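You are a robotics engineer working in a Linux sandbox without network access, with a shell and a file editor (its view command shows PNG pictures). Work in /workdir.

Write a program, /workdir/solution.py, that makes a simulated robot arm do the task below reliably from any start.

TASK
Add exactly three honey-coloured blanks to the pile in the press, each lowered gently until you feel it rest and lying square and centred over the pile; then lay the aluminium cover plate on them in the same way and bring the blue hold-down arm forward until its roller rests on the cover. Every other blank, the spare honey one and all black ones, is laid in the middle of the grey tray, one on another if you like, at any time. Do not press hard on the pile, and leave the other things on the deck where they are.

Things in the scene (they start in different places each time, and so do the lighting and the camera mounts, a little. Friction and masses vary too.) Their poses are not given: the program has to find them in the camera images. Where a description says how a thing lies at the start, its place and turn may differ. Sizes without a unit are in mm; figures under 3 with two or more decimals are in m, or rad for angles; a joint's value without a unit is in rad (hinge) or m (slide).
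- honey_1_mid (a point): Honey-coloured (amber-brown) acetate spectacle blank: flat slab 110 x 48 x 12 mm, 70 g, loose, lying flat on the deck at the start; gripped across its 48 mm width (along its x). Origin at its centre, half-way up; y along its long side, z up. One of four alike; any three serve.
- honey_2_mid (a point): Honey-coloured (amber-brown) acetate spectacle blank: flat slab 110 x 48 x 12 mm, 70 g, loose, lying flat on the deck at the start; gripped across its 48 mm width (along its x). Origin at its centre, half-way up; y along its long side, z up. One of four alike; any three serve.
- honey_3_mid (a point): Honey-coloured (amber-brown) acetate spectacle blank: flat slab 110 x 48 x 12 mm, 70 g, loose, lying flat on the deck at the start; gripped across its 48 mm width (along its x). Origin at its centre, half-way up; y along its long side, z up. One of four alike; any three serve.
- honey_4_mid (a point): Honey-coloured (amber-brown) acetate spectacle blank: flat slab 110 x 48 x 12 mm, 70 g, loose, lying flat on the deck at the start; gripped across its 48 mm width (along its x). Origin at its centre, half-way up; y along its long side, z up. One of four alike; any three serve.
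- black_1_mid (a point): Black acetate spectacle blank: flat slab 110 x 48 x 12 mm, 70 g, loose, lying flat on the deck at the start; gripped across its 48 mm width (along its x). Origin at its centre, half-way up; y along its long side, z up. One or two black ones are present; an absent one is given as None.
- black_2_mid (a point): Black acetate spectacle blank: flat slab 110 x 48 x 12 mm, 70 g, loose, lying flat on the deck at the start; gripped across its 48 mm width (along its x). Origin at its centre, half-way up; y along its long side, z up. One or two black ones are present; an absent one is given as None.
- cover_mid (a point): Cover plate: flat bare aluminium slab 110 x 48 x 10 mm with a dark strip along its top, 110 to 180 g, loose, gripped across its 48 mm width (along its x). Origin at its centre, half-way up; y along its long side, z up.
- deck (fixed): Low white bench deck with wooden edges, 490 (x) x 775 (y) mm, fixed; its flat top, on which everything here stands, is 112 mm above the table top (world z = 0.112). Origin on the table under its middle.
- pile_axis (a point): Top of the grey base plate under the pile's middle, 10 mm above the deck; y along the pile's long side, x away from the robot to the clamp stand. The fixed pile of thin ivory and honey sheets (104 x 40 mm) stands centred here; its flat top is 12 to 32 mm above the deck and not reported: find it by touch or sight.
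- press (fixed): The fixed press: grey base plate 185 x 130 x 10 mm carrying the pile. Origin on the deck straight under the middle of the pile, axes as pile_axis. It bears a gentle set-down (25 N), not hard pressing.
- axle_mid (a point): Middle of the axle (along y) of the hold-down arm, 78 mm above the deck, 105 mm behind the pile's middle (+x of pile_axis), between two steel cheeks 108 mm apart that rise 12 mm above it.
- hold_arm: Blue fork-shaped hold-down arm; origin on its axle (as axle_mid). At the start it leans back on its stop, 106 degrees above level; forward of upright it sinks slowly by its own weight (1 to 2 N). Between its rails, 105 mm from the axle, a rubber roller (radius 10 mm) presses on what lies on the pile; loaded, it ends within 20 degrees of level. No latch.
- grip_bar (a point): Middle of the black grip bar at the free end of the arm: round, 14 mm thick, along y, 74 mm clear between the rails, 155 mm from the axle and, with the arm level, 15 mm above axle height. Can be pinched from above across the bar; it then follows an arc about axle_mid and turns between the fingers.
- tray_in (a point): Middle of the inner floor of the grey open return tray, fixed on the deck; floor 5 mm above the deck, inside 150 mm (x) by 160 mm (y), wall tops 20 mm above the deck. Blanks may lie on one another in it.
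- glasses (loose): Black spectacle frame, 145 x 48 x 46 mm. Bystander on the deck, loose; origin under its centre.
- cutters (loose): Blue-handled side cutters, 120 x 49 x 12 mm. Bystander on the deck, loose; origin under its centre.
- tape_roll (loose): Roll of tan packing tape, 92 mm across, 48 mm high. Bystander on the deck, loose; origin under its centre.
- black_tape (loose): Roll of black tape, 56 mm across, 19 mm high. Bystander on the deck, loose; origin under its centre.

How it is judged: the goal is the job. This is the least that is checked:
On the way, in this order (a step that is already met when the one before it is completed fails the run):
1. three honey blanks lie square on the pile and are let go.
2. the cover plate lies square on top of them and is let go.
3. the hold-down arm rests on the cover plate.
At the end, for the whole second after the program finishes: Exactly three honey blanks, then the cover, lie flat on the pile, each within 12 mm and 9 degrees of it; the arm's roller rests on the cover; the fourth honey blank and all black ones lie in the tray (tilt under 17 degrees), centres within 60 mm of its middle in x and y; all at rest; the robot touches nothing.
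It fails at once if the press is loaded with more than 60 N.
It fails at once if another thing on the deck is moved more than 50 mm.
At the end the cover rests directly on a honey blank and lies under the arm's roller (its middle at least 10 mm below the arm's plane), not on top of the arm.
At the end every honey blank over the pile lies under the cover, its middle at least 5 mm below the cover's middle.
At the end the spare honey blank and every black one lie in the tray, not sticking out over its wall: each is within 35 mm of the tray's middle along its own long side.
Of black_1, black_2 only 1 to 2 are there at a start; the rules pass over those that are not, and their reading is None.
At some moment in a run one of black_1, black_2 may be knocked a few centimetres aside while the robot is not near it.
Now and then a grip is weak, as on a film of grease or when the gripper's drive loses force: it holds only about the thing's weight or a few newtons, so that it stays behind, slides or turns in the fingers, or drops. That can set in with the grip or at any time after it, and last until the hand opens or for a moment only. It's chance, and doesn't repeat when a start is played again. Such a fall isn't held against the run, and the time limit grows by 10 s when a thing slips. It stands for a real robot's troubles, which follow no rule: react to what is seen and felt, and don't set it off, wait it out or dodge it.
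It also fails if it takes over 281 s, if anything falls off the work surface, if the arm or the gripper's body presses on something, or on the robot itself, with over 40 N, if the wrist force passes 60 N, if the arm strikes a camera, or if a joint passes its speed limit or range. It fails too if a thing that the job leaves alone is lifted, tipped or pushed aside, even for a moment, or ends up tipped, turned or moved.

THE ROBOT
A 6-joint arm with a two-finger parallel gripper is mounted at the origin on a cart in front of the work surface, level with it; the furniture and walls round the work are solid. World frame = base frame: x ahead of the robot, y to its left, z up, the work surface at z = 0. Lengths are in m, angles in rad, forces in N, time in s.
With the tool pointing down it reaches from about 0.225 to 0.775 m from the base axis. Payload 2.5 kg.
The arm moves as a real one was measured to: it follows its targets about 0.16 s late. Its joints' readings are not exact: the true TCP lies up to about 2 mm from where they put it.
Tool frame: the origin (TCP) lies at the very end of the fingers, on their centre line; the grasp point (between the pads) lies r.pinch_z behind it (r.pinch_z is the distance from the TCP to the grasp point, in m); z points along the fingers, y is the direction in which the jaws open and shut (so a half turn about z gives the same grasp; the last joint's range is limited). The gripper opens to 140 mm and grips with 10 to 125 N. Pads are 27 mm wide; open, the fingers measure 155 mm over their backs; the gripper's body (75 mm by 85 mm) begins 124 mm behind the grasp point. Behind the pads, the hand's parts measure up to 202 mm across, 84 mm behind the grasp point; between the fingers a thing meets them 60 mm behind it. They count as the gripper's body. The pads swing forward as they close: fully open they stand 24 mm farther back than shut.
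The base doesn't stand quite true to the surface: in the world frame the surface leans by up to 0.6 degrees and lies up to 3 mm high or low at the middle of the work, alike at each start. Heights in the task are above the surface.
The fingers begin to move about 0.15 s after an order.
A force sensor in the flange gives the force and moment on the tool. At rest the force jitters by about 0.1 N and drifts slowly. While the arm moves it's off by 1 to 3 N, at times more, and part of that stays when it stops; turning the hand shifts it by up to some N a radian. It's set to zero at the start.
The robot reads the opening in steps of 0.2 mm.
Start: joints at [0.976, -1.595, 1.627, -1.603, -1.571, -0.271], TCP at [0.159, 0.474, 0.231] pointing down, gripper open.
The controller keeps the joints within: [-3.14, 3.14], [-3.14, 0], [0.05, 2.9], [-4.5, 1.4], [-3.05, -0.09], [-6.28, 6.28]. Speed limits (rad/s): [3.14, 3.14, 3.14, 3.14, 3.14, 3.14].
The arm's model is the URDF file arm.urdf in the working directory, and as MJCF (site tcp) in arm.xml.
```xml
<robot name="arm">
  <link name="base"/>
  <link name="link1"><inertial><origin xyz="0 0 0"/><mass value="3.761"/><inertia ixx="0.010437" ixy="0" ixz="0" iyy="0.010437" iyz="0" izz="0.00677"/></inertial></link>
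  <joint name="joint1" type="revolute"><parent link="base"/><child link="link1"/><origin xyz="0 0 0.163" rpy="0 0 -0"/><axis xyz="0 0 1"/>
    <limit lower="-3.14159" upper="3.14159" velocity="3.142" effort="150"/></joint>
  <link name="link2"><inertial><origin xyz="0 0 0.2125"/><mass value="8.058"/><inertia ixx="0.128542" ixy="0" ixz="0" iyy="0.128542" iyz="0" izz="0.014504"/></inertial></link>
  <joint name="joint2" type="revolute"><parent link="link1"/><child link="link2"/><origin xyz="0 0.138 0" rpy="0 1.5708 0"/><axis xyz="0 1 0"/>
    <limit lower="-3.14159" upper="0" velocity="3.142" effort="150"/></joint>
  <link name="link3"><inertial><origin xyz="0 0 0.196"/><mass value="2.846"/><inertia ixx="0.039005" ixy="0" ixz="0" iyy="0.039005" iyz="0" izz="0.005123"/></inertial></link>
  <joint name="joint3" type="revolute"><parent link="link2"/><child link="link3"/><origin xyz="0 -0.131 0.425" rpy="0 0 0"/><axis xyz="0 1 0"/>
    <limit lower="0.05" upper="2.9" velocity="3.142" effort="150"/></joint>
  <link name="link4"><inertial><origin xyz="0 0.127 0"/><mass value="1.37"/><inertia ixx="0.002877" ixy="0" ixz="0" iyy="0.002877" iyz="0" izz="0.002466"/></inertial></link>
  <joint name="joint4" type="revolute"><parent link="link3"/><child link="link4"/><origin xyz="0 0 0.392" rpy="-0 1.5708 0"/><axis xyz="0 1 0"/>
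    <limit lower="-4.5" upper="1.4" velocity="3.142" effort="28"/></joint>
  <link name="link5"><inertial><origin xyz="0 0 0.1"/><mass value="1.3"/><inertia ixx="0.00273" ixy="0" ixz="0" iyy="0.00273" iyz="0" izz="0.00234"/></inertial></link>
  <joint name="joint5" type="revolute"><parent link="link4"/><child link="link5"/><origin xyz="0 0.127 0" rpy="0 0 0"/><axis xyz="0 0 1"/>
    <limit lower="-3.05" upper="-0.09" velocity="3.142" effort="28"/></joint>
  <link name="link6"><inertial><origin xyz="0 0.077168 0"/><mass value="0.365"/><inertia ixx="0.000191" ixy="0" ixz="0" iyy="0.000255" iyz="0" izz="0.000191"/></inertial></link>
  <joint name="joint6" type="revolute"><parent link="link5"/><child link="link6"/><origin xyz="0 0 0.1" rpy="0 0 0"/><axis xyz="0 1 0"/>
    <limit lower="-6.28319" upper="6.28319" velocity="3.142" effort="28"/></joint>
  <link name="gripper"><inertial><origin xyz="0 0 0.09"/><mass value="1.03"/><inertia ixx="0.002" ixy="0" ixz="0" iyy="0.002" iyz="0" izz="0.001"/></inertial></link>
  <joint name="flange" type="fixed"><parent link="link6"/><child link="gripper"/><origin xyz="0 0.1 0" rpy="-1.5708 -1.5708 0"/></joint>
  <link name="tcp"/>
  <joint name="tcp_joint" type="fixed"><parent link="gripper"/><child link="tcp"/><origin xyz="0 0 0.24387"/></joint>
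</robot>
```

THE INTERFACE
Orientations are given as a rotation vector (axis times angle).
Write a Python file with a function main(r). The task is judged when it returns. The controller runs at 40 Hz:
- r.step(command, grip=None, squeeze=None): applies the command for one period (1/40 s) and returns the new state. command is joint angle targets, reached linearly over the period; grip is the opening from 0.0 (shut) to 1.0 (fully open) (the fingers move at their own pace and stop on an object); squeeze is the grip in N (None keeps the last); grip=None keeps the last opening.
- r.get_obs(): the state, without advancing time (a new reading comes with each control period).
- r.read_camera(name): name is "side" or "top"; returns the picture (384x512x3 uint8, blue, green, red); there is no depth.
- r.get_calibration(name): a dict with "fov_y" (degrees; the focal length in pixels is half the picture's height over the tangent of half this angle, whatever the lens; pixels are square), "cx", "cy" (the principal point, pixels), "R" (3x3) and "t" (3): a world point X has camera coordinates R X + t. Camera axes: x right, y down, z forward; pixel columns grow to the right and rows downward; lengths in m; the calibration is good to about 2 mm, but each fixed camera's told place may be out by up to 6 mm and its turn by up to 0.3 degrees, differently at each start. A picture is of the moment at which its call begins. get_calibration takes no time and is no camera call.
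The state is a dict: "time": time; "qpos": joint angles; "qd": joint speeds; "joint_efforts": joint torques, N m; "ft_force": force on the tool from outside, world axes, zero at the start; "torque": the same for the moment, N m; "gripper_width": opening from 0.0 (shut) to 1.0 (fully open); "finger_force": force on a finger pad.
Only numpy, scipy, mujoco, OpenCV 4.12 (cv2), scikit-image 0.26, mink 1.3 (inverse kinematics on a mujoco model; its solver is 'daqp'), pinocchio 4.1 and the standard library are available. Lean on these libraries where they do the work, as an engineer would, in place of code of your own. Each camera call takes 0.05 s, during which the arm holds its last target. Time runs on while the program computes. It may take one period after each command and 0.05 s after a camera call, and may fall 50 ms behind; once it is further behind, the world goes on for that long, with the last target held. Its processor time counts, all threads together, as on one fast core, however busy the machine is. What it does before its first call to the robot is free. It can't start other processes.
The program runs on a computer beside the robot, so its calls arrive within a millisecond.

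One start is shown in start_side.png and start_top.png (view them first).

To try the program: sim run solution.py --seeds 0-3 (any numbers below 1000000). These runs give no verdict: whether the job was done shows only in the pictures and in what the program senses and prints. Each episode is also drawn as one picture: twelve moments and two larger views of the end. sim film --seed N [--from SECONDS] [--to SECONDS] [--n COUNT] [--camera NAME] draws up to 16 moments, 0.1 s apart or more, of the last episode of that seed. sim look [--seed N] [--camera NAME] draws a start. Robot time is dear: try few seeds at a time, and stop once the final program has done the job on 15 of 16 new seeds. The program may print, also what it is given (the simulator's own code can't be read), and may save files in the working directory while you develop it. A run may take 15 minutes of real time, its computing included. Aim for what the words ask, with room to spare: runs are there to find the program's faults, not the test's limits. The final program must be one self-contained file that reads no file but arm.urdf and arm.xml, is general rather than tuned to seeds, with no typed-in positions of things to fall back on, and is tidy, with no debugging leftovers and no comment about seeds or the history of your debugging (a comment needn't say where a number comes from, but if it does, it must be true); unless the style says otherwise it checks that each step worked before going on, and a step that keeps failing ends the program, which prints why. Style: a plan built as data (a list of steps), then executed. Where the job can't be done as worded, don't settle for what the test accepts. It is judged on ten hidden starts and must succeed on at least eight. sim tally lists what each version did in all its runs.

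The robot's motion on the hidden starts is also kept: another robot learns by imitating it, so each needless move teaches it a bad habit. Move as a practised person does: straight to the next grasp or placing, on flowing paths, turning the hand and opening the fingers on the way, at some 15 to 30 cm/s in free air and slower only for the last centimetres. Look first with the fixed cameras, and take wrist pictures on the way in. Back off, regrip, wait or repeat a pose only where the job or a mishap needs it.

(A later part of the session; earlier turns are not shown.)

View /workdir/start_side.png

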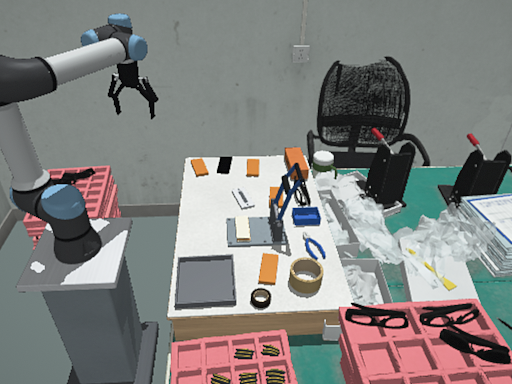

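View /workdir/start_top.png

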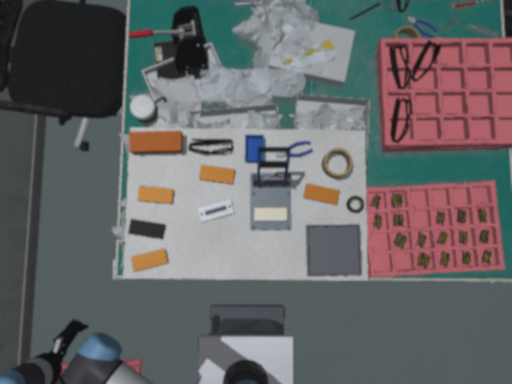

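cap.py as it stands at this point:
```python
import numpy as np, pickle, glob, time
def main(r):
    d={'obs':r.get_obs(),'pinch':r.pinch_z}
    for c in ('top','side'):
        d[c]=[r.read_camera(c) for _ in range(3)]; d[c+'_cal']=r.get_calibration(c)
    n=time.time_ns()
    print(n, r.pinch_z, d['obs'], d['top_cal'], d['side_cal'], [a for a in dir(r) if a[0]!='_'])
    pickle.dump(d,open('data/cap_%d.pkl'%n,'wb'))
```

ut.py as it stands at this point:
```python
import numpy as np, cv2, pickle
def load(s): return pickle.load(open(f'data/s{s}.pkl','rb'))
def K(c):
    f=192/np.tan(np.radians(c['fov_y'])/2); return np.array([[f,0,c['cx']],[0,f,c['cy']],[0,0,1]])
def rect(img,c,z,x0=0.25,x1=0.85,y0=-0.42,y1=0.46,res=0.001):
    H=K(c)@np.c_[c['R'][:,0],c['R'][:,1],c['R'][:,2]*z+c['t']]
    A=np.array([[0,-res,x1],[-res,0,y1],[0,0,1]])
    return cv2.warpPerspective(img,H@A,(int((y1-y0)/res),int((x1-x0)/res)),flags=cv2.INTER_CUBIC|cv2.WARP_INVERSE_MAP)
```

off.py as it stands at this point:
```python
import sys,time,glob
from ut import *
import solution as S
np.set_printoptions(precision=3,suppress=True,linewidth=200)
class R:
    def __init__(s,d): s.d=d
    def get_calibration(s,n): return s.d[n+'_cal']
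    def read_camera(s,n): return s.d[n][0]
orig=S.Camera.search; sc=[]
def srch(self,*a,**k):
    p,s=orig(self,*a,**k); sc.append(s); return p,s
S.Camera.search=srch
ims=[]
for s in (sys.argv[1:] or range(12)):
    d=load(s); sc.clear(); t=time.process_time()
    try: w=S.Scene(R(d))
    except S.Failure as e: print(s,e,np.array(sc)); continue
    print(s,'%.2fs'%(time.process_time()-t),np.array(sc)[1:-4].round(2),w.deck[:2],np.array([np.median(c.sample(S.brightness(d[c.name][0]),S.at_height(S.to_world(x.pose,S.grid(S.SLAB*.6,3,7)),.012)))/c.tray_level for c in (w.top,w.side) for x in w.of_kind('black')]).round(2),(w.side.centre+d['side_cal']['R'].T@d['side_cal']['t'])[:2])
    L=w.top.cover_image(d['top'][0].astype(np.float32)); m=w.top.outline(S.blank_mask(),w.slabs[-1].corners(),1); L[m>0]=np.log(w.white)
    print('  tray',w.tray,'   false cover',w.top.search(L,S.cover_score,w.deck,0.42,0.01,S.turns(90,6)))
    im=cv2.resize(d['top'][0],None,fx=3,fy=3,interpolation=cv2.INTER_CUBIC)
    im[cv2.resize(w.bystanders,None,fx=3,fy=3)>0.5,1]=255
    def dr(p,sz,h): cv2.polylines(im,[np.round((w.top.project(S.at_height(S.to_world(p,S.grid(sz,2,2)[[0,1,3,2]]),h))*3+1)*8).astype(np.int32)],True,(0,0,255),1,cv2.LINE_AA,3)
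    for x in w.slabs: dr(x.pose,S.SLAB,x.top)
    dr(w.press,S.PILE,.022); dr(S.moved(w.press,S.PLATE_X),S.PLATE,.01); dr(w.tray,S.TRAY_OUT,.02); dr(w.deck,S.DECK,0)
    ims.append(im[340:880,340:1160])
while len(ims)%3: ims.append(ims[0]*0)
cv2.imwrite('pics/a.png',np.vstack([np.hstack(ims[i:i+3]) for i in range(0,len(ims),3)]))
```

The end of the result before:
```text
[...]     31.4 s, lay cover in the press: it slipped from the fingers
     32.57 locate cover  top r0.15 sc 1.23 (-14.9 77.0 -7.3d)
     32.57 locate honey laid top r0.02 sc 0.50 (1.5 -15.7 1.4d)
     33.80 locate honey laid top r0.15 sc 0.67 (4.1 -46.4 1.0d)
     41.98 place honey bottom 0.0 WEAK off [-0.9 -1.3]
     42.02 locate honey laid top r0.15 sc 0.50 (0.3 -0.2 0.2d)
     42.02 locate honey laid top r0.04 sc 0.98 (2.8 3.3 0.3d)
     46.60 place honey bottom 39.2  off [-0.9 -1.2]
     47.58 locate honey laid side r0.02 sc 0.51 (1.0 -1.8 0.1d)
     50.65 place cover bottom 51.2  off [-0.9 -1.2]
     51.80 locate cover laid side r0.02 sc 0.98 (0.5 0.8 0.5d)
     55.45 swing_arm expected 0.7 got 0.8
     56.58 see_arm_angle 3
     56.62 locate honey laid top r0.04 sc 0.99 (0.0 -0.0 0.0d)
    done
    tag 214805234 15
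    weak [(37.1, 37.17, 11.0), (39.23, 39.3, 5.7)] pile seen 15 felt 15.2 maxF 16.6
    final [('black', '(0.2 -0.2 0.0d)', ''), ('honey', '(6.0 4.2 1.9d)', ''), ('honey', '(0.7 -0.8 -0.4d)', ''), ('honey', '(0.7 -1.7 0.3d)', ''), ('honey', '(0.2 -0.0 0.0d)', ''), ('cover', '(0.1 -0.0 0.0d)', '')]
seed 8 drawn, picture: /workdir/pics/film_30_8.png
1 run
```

```bash
cd /workdir; cat > cap.py <<'E'
import pickle, time
def main(r):
    d={}
    for c in ('top','side'):
        d[c]=[r.read_camera(c)]; d[c+'_cal']=r.get_calibration(c)
    pickle.dump(d,open('data/sn%d.pkl'%time.time_ns(),'wb'))
E
sim run cap.py --seeds 100-123 | tail -2; python3 off.py $(ls data/sn*.pkl | sed 's/data\/s//;s/.pkl//') | cut -c15-170; python3 -c "
import cv2
im=cv2.imread('pics/a.png'); h=im.shape[0]//2; cv2.imwrite('pics/a.png',cv2.resize(im[:h],None,fx=.8,fy=.8)); cv2.imwrite('pics/b.png',cv2.resize(im[h:],None,fx=.8,fy=.8))"
```

View /workdir/pics/a.png

View /workdir/pics/b.png

```text
  peaks (forces smoothed over 0.04 s; joint_speed as a share of its limit): {'wrist_N': 0.03, 'joint_speed': 0.0}
24 run
887862 1.08s [0.6  0.68 0.82 0.81 0.81 0.81 0.79 0.39 1.21] [0.596 0.006] [0.55 0.51] [0.008 0.021]
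 -0.254  0.004]    false cover (array([0.79 , 0.142, 0.   ]), np.float64(0.8438708403135063))
312994 1.06s [0.43 0.68 0.81 0.8  0.8  0.8  0.78 0.28 1.22] [ 0.59  -0.012] [0.57 0.1 ] [ 0.002 -0.001]
 -0.232  0.004]    false cover (array([ 0.72 , -0.056, -0.105]), np.float64(0.874305463056757))
225690 0.92s [0.44 0.64 0.81 0.81 0.8  0.8  0.79 0.33 1.23] [0.59  0.012] [0.37 0.08] [ 0.011 -0.008]
 -0.227  0.083]    false cover (array([0.712, 0.086, 0.   ]), np.float64(0.9393604529440246))
183351 0.91s [0.44 0.64 0.84 0.83 0.83 0.83 0.81 0.41 1.23] [0.59 0.  ] [0.29 0.09] [0.003 0.004]
 -0.237 -0.091]    false cover (array([0.752, 0.081, 0.105]), np.float64(0.9493971629669319))
046820 0.96s [0.71 0.73 0.83 0.82 0.82 0.81 0.8  0.44 1.22] [0.584 0.   ] [0.3  0.08] [-0.002  0.   ]
 -0.22   0.068]    false cover (array([0.741, 0.079, 0.105]), np.float64(0.9025397687036963))
305394 1.04s [0.54 0.68 0.87 0.86 0.85 0.84 0.88 0.43 0.96] [ 0.59  -0.006] [0.19 0.39] [-0.     0.005]
 -0.268 -0.068]    false cover (array([0.724, 0.052, 0.   ]), np.float64(0.8552089828427432))
937616 1.24s [0.39 0.59 0.82 0.79 0.79 0.79 0.78 0.4  1.23] [0.596 0.012] [0.37 0.07] [0.004 0.02 ]
 -0.198 -0.061]    false cover (array([0.752, 0.11 , 0.   ]), np.float64(0.9698029437035918))
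746957 1.07s [0.43 0.59 0.83 0.83 0.83 0.82 0.82 0.41 1.23] [ 0.59  -0.006] [0.21 0.06] [ 0.004 -0.001]
 -0.248 -0.079]    false cover (array([0.748, 0.272, 0.   ]), np.float64(0.7596900436897644))
096358 1.06s [0.64 0.68 0.86 0.84 0.83 0.83 0.87 0.82 1.23] [ 0.578 -0.006] [0.19 0.21 0.18 0.14] [-0.012  0.006]
 -0.258  0.029]    false cover (array([ 0.688, -0.08 ,  0.   ]), np.float64(0.7604566567605514))
224809 1.01s [0.6  0.71 0.85 0.84 0.83 0.82 0.83 0.44 1.23] [ 0.59  -0.006] [0.34 0.21] [-0.007 -0.016]
 -0.253 -0.072]    false cover (array([0.739, 0.091, 0.209]), np.float64(0.8688969024818856))
452725 0.98s [0.57 0.61 0.82 0.82 0.81 0.81 0.81 0.41 1.22] [ 0.59  -0.012] [0.29 0.07] [-0.005 -0.016]
 -0.227 -0.066]    false cover (array([0.746, 0.054, 0.209]), np.float64(0.9174131629878863))
806713 0.88s [0.59 0.82 0.87 0.87 0.85 0.85 0.84 0.83 1.22] [ 0.59  -0.006] [0.25 0.24 0.09 0.44] [-0.003 -0.01 ]
 -0.238 -0.018]    false cover (array([0.785, 0.091, 0.105]), np.float64(0.9152183334289401))
154652 0.84s [0.37 0.54 0.78 0.77 0.77 0.72 0.74 0.33 1.08] [0.596 0.   ] [0.49 0.07] [0.012 0.002]
 -0.224 -0.075]    false cover (array([0.763, 0.072, 0.209]), np.float64(0.9248240975884464))
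854258 0.88s [0.68 0.81 0.85 0.84 0.84 0.83 0.84 0.83 1.22] [0.59  0.006] [0.26 0.25 0.1  0.15] [-0.002  0.009]
 -0.213  0.063]    false cover (array([0.756, 0.132, 0.   ]), np.float64(0.9696003168907662))
798241 0.86s [0.37 0.51 0.8  0.8  0.79 0.79 0.81 0.79 1.09] [ 0.584 -0.006] [0.35 0.36 0.07 0.06] [-0.008 -0.016]
 -0.272 -0.07 ]    false cover (array([0.744, 0.104, 0.   ]), np.float64(0.9769787683447397))
413583 only 0 black blanks are in sight [48.627  0.448  0.635  0.816  0.783  0.751  0.541  0.391]
292972 0.92s [0.45 0.56 0.79 0.78 0.77 0.67 0.77 0.3  1.23] [0.59 0.  ] [0.42 0.08] [-0.002  0.004]
 -0.223  0.076]    false cover (array([0.714, 0.012, 0.209]), np.float64(0.9560922720643154))
228027 0.87s [0.69 0.72 0.85 0.84 0.84 0.83 0.84 0.46 1.21] [0.584 0.006] [0.19 0.46] [-0.007 -0.003]
 -0.235  0.075]    false cover (array([ 0.678, -0.034,  0.   ]), np.float64(0.8688761713188323))
048816 0.89s [0.49 0.67 0.84 0.84 0.83 0.83 0.8  0.38 1.23] [0.584 0.   ] [0.25 0.08] [-0.011 -0.   ]
 -0.214 -0.007]    false cover (array([0.747, 0.079, 0.105]), np.float64(0.9404353813472688))
773131 1.00s [0.63 0.6  0.81 0.81 0.79 0.79 0.79 0.75 1.22] [0.59  0.006] [0.37 0.5  0.1  0.07] [-0.   -0.01]
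 -0.229  0.081]    false cover (array([0.749, 0.079, 0.105]), np.float64(0.9242444150587437))
732562 0.92s [0.45 0.46 0.81 0.8  0.79 0.79 0.79 0.39 1.23] [ 0.59  -0.012] [0.28 0.05] [0.009 0.002]
 -0.258 -0.081]    false cover (array([ 0.75 , -0.06 ,  0.105]), np.float64(0.9227848655263867))
486423 1.10s [0.68 0.75 0.8  0.79 0.79 0.77 0.78 0.28 1.21] [ 0.584 -0.006] [0.55 0.11] [-0.002 -0.009]
 -0.259 -0.01 ]    false cover (array([ 0.762,  0.089, -0.209]), np.float64(0.9924891352471169))
562915 0.92s [0.5  0.64 0.83 0.83 0.81 0.8  0.79 0.75 1.23] [ 0.584 -0.006] [0.38 0.58 0.09 0.1 ] [-0.012  0.003]
 -0.256 -0.066]    false cover (array([ 0.642, -0.046,  0.   ]), np.float64(0.8231606955649103))
461584 0.97s [0.6  0.58 0.89 0.87 0.87 0.87 0.87 0.49 1.22] [0.596 0.006] [0.21 0.09] [-0.002 -0.001]
 -0.246 -0.057]    false cover (array([ 0.708, -0.045, -0.314]), np.float64(0.7774600710752396))
```

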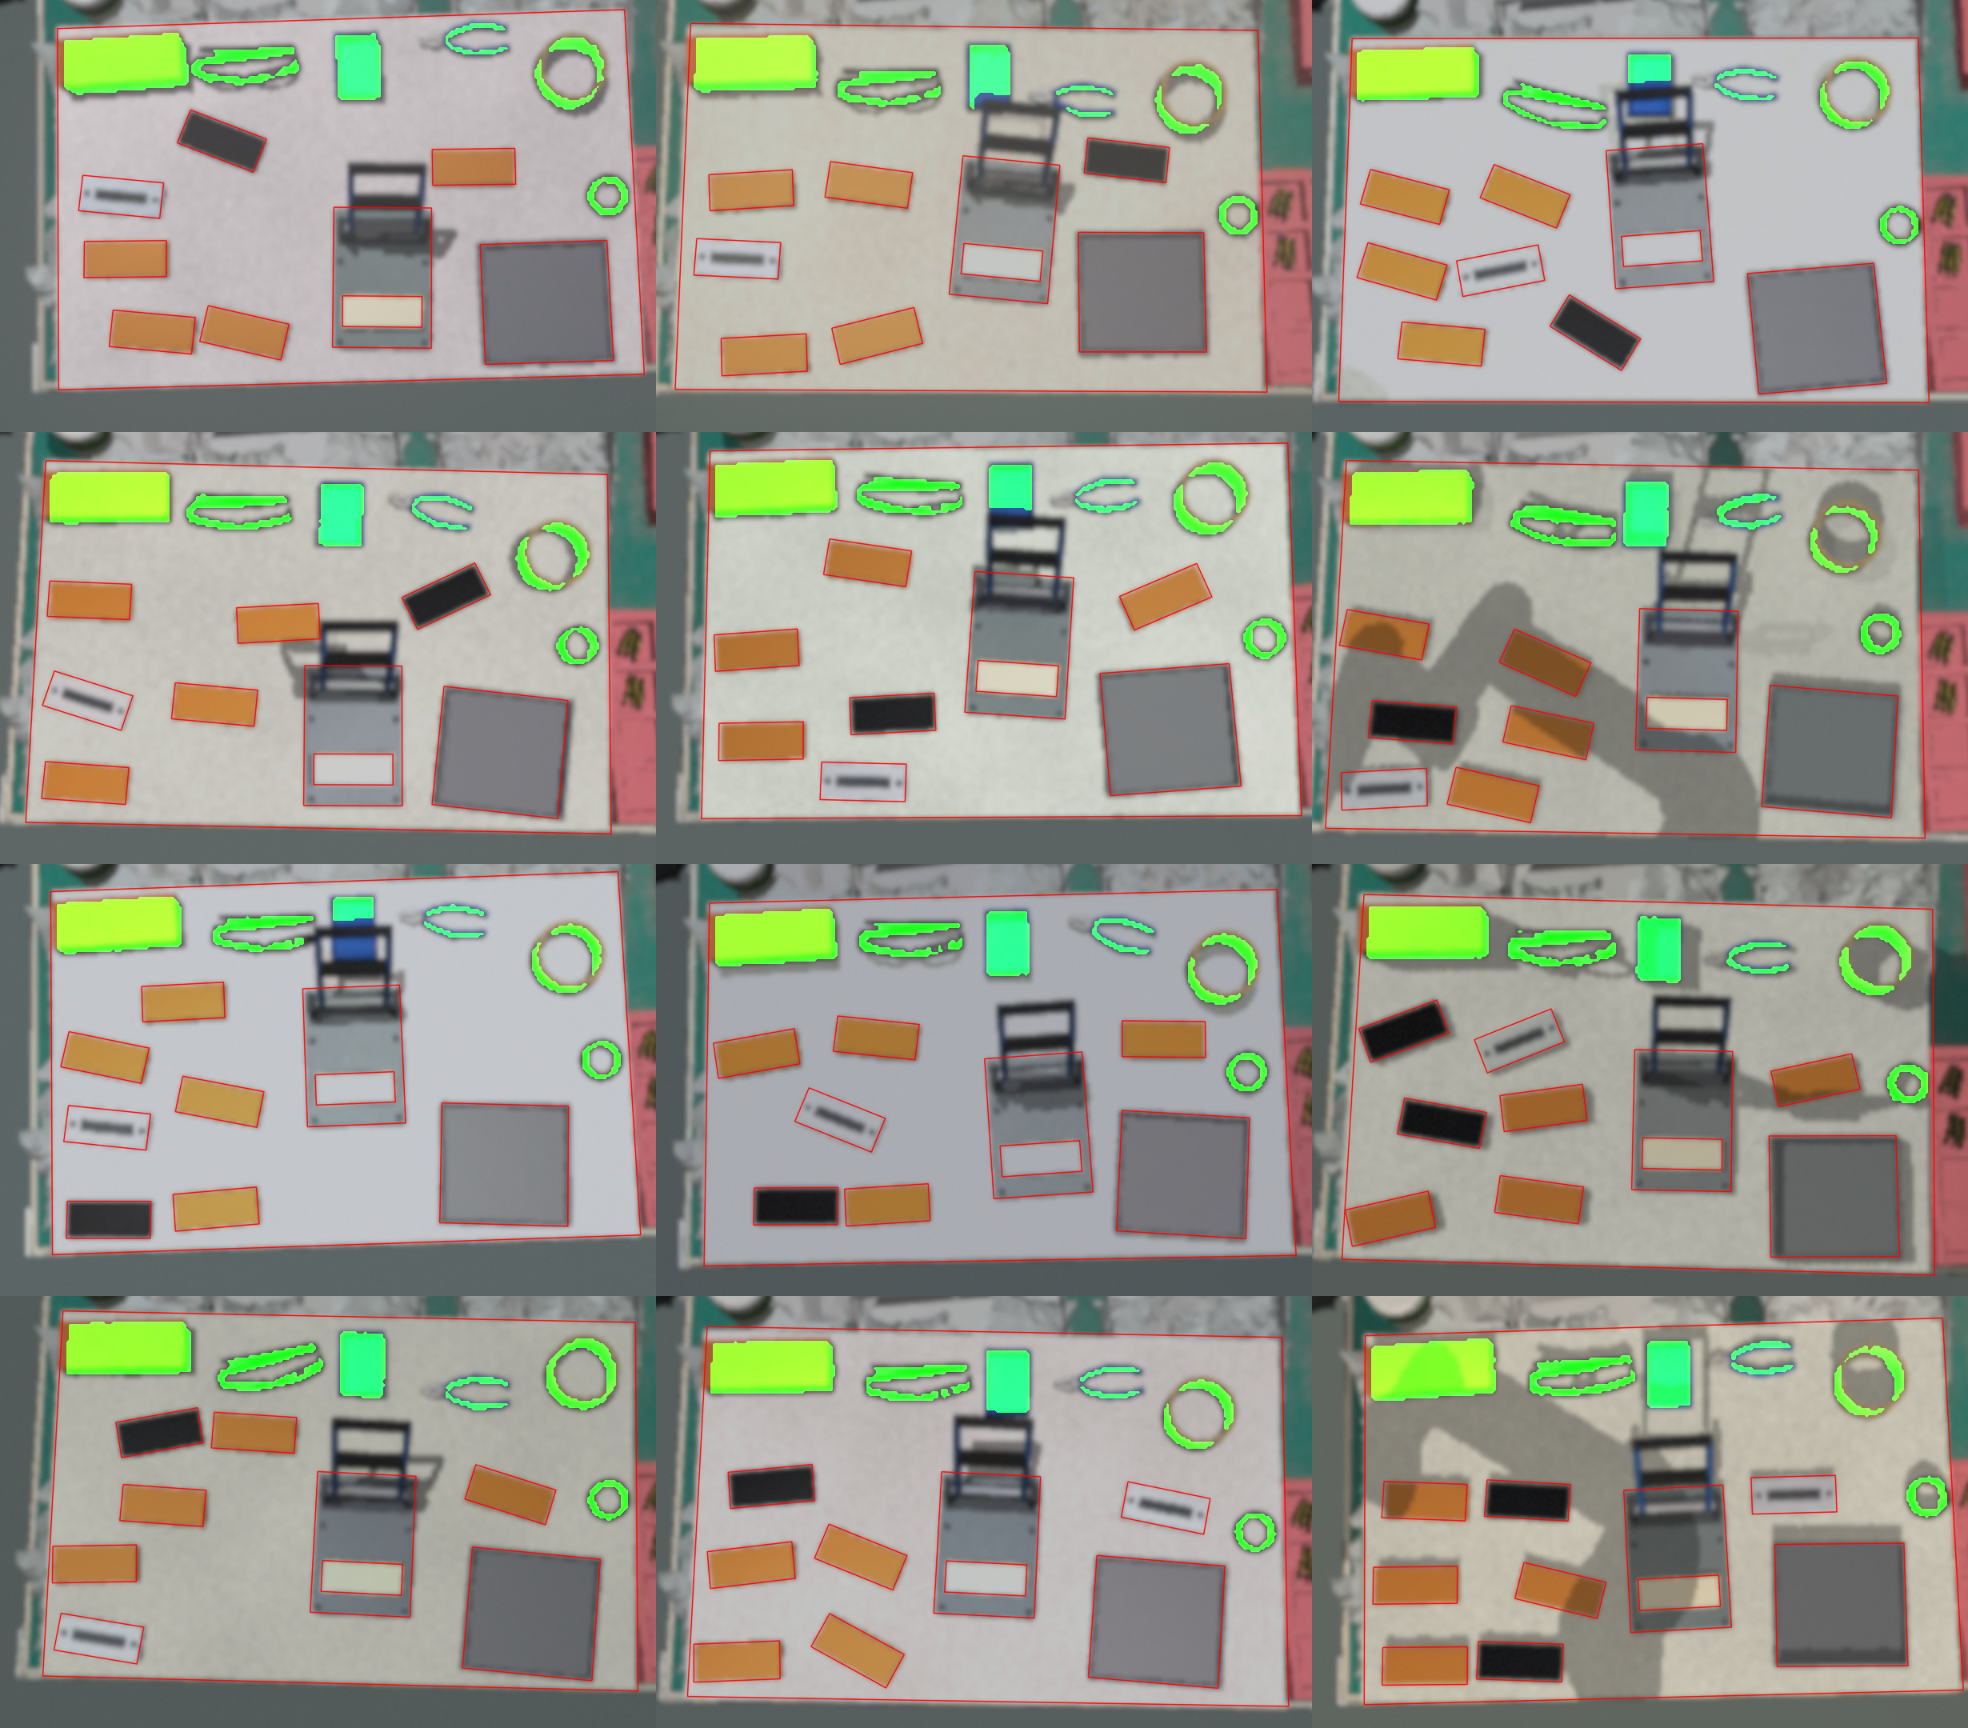

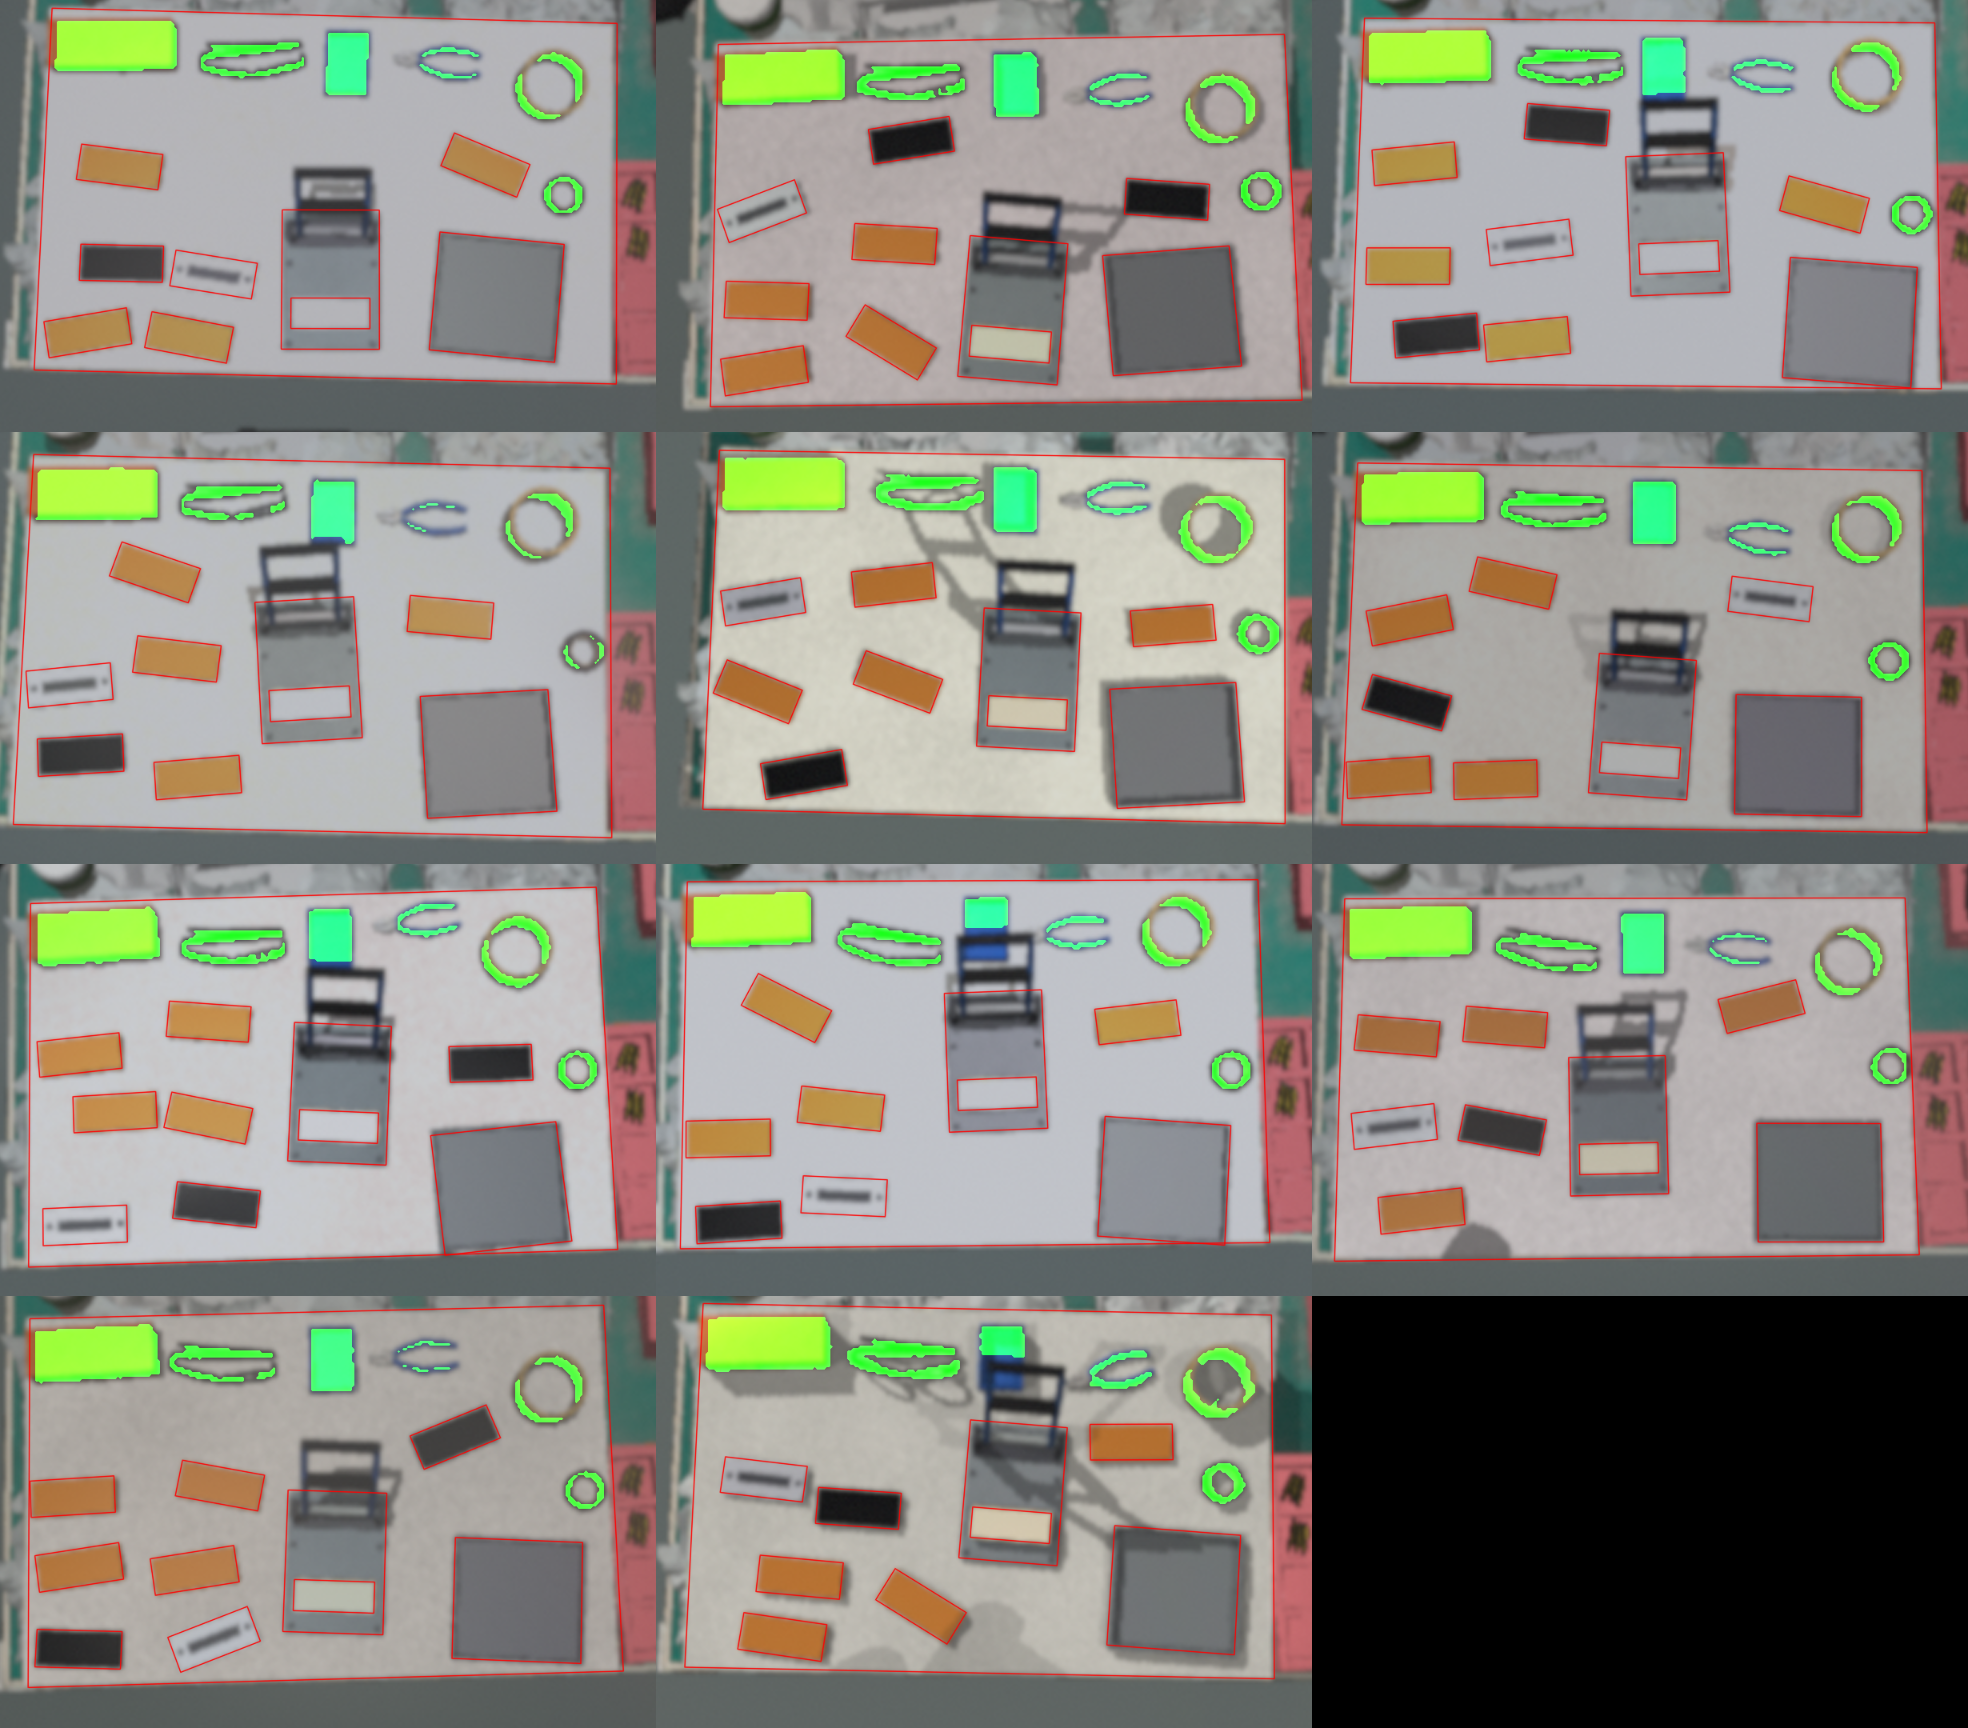

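```bash
cd /workdir; ls data/sn*413583*; python3 - <<'E'
from ut import *
import glob
f=glob.glob('data/sn*413583.pkl')[0]; d=pickle.load(open(f,'rb'))
a=rect(d['top'][0],d['top_cal'],.124); b=rect(d['side'][0],d['side_cal'],.124)
cv2.imwrite('pics/a.png',np.hstack([a,b]))
for r in range(150,480,30): print(' '.join('%3d,%3d,%3d'%tuple(a[r,c]) for c in range(100,820,60)))
E
```

View /workdir/pics/a.png

```text
data/sn1799225513116413583.pkl
190,183,180 190,183,180 190,183,179 190,183,179 190,183,179 188,181,177 149,143,141 190,183,179 190,183,180 190,183,180 191,183,180 189,183,179
189,182,178 190,183,179  61,131,177  66,114,153 190,183,179 191,184,180 168,163,160 157,155,151 191,184,180 190,183,179 190,182,179 132,131,130
186,180,176 189,182,179 141,147,156 141,146,155 190,183,179 137,132,130 133,126,126  74, 72, 67 191,183,180 190,183,180 190,183,180 190,183,180
183,177,174 186,179,177 188,181,178  67,134,176  64,134,177 153,147,142 129,123,114 131,126,117 191,183,180 190,183,179 191,183,180 191,183,180
182,176,173 184,178,176 186,180,177  80,138,173 124,141,155 178,171,168 137,131,122 133,128,118 190,183,180 191,184,180 190,183,180 190,183,180
178,175,174  96,139,174 172,167,167 185,180,177 187,181,178 179,173,169 134,132,128 134,138,135 190,183,180 190,183,179 190,183,179 190,183,179
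183,179,177  86,140,175 165,162,163  91, 90, 92  86, 86, 87 186,179,177 188,181,178 174,169,166 190,183,179 122,120,116 118,116,112 104,102, 98
189,182,178 189,182,178 187,181,177  88, 88, 89 156,152,151 185,178,176 146,140,132 140,134,126 189,182,179 124,122,118 120,118,114 117,115,112
189,182,179 190,183,179 189,183,179 189,181,178 164,167,174 186,180,177 187,180,177 188,180,178 188,182,178 125,122,118 122,119,116 118,116,112
190,183,179 190,183,179 190,183,179  71,140,177  74,140,176 188,182,178 187,180,177 187,181,177 187,180,177 126,124,120 123,120,116 119,116,113
185,179,176 139,133,129 189,181,179 108,144,169 190,182,179 190,183,179 188,181,178 188,181,178 187,180,176 127,125,121 123,122,117 120,117,114
```

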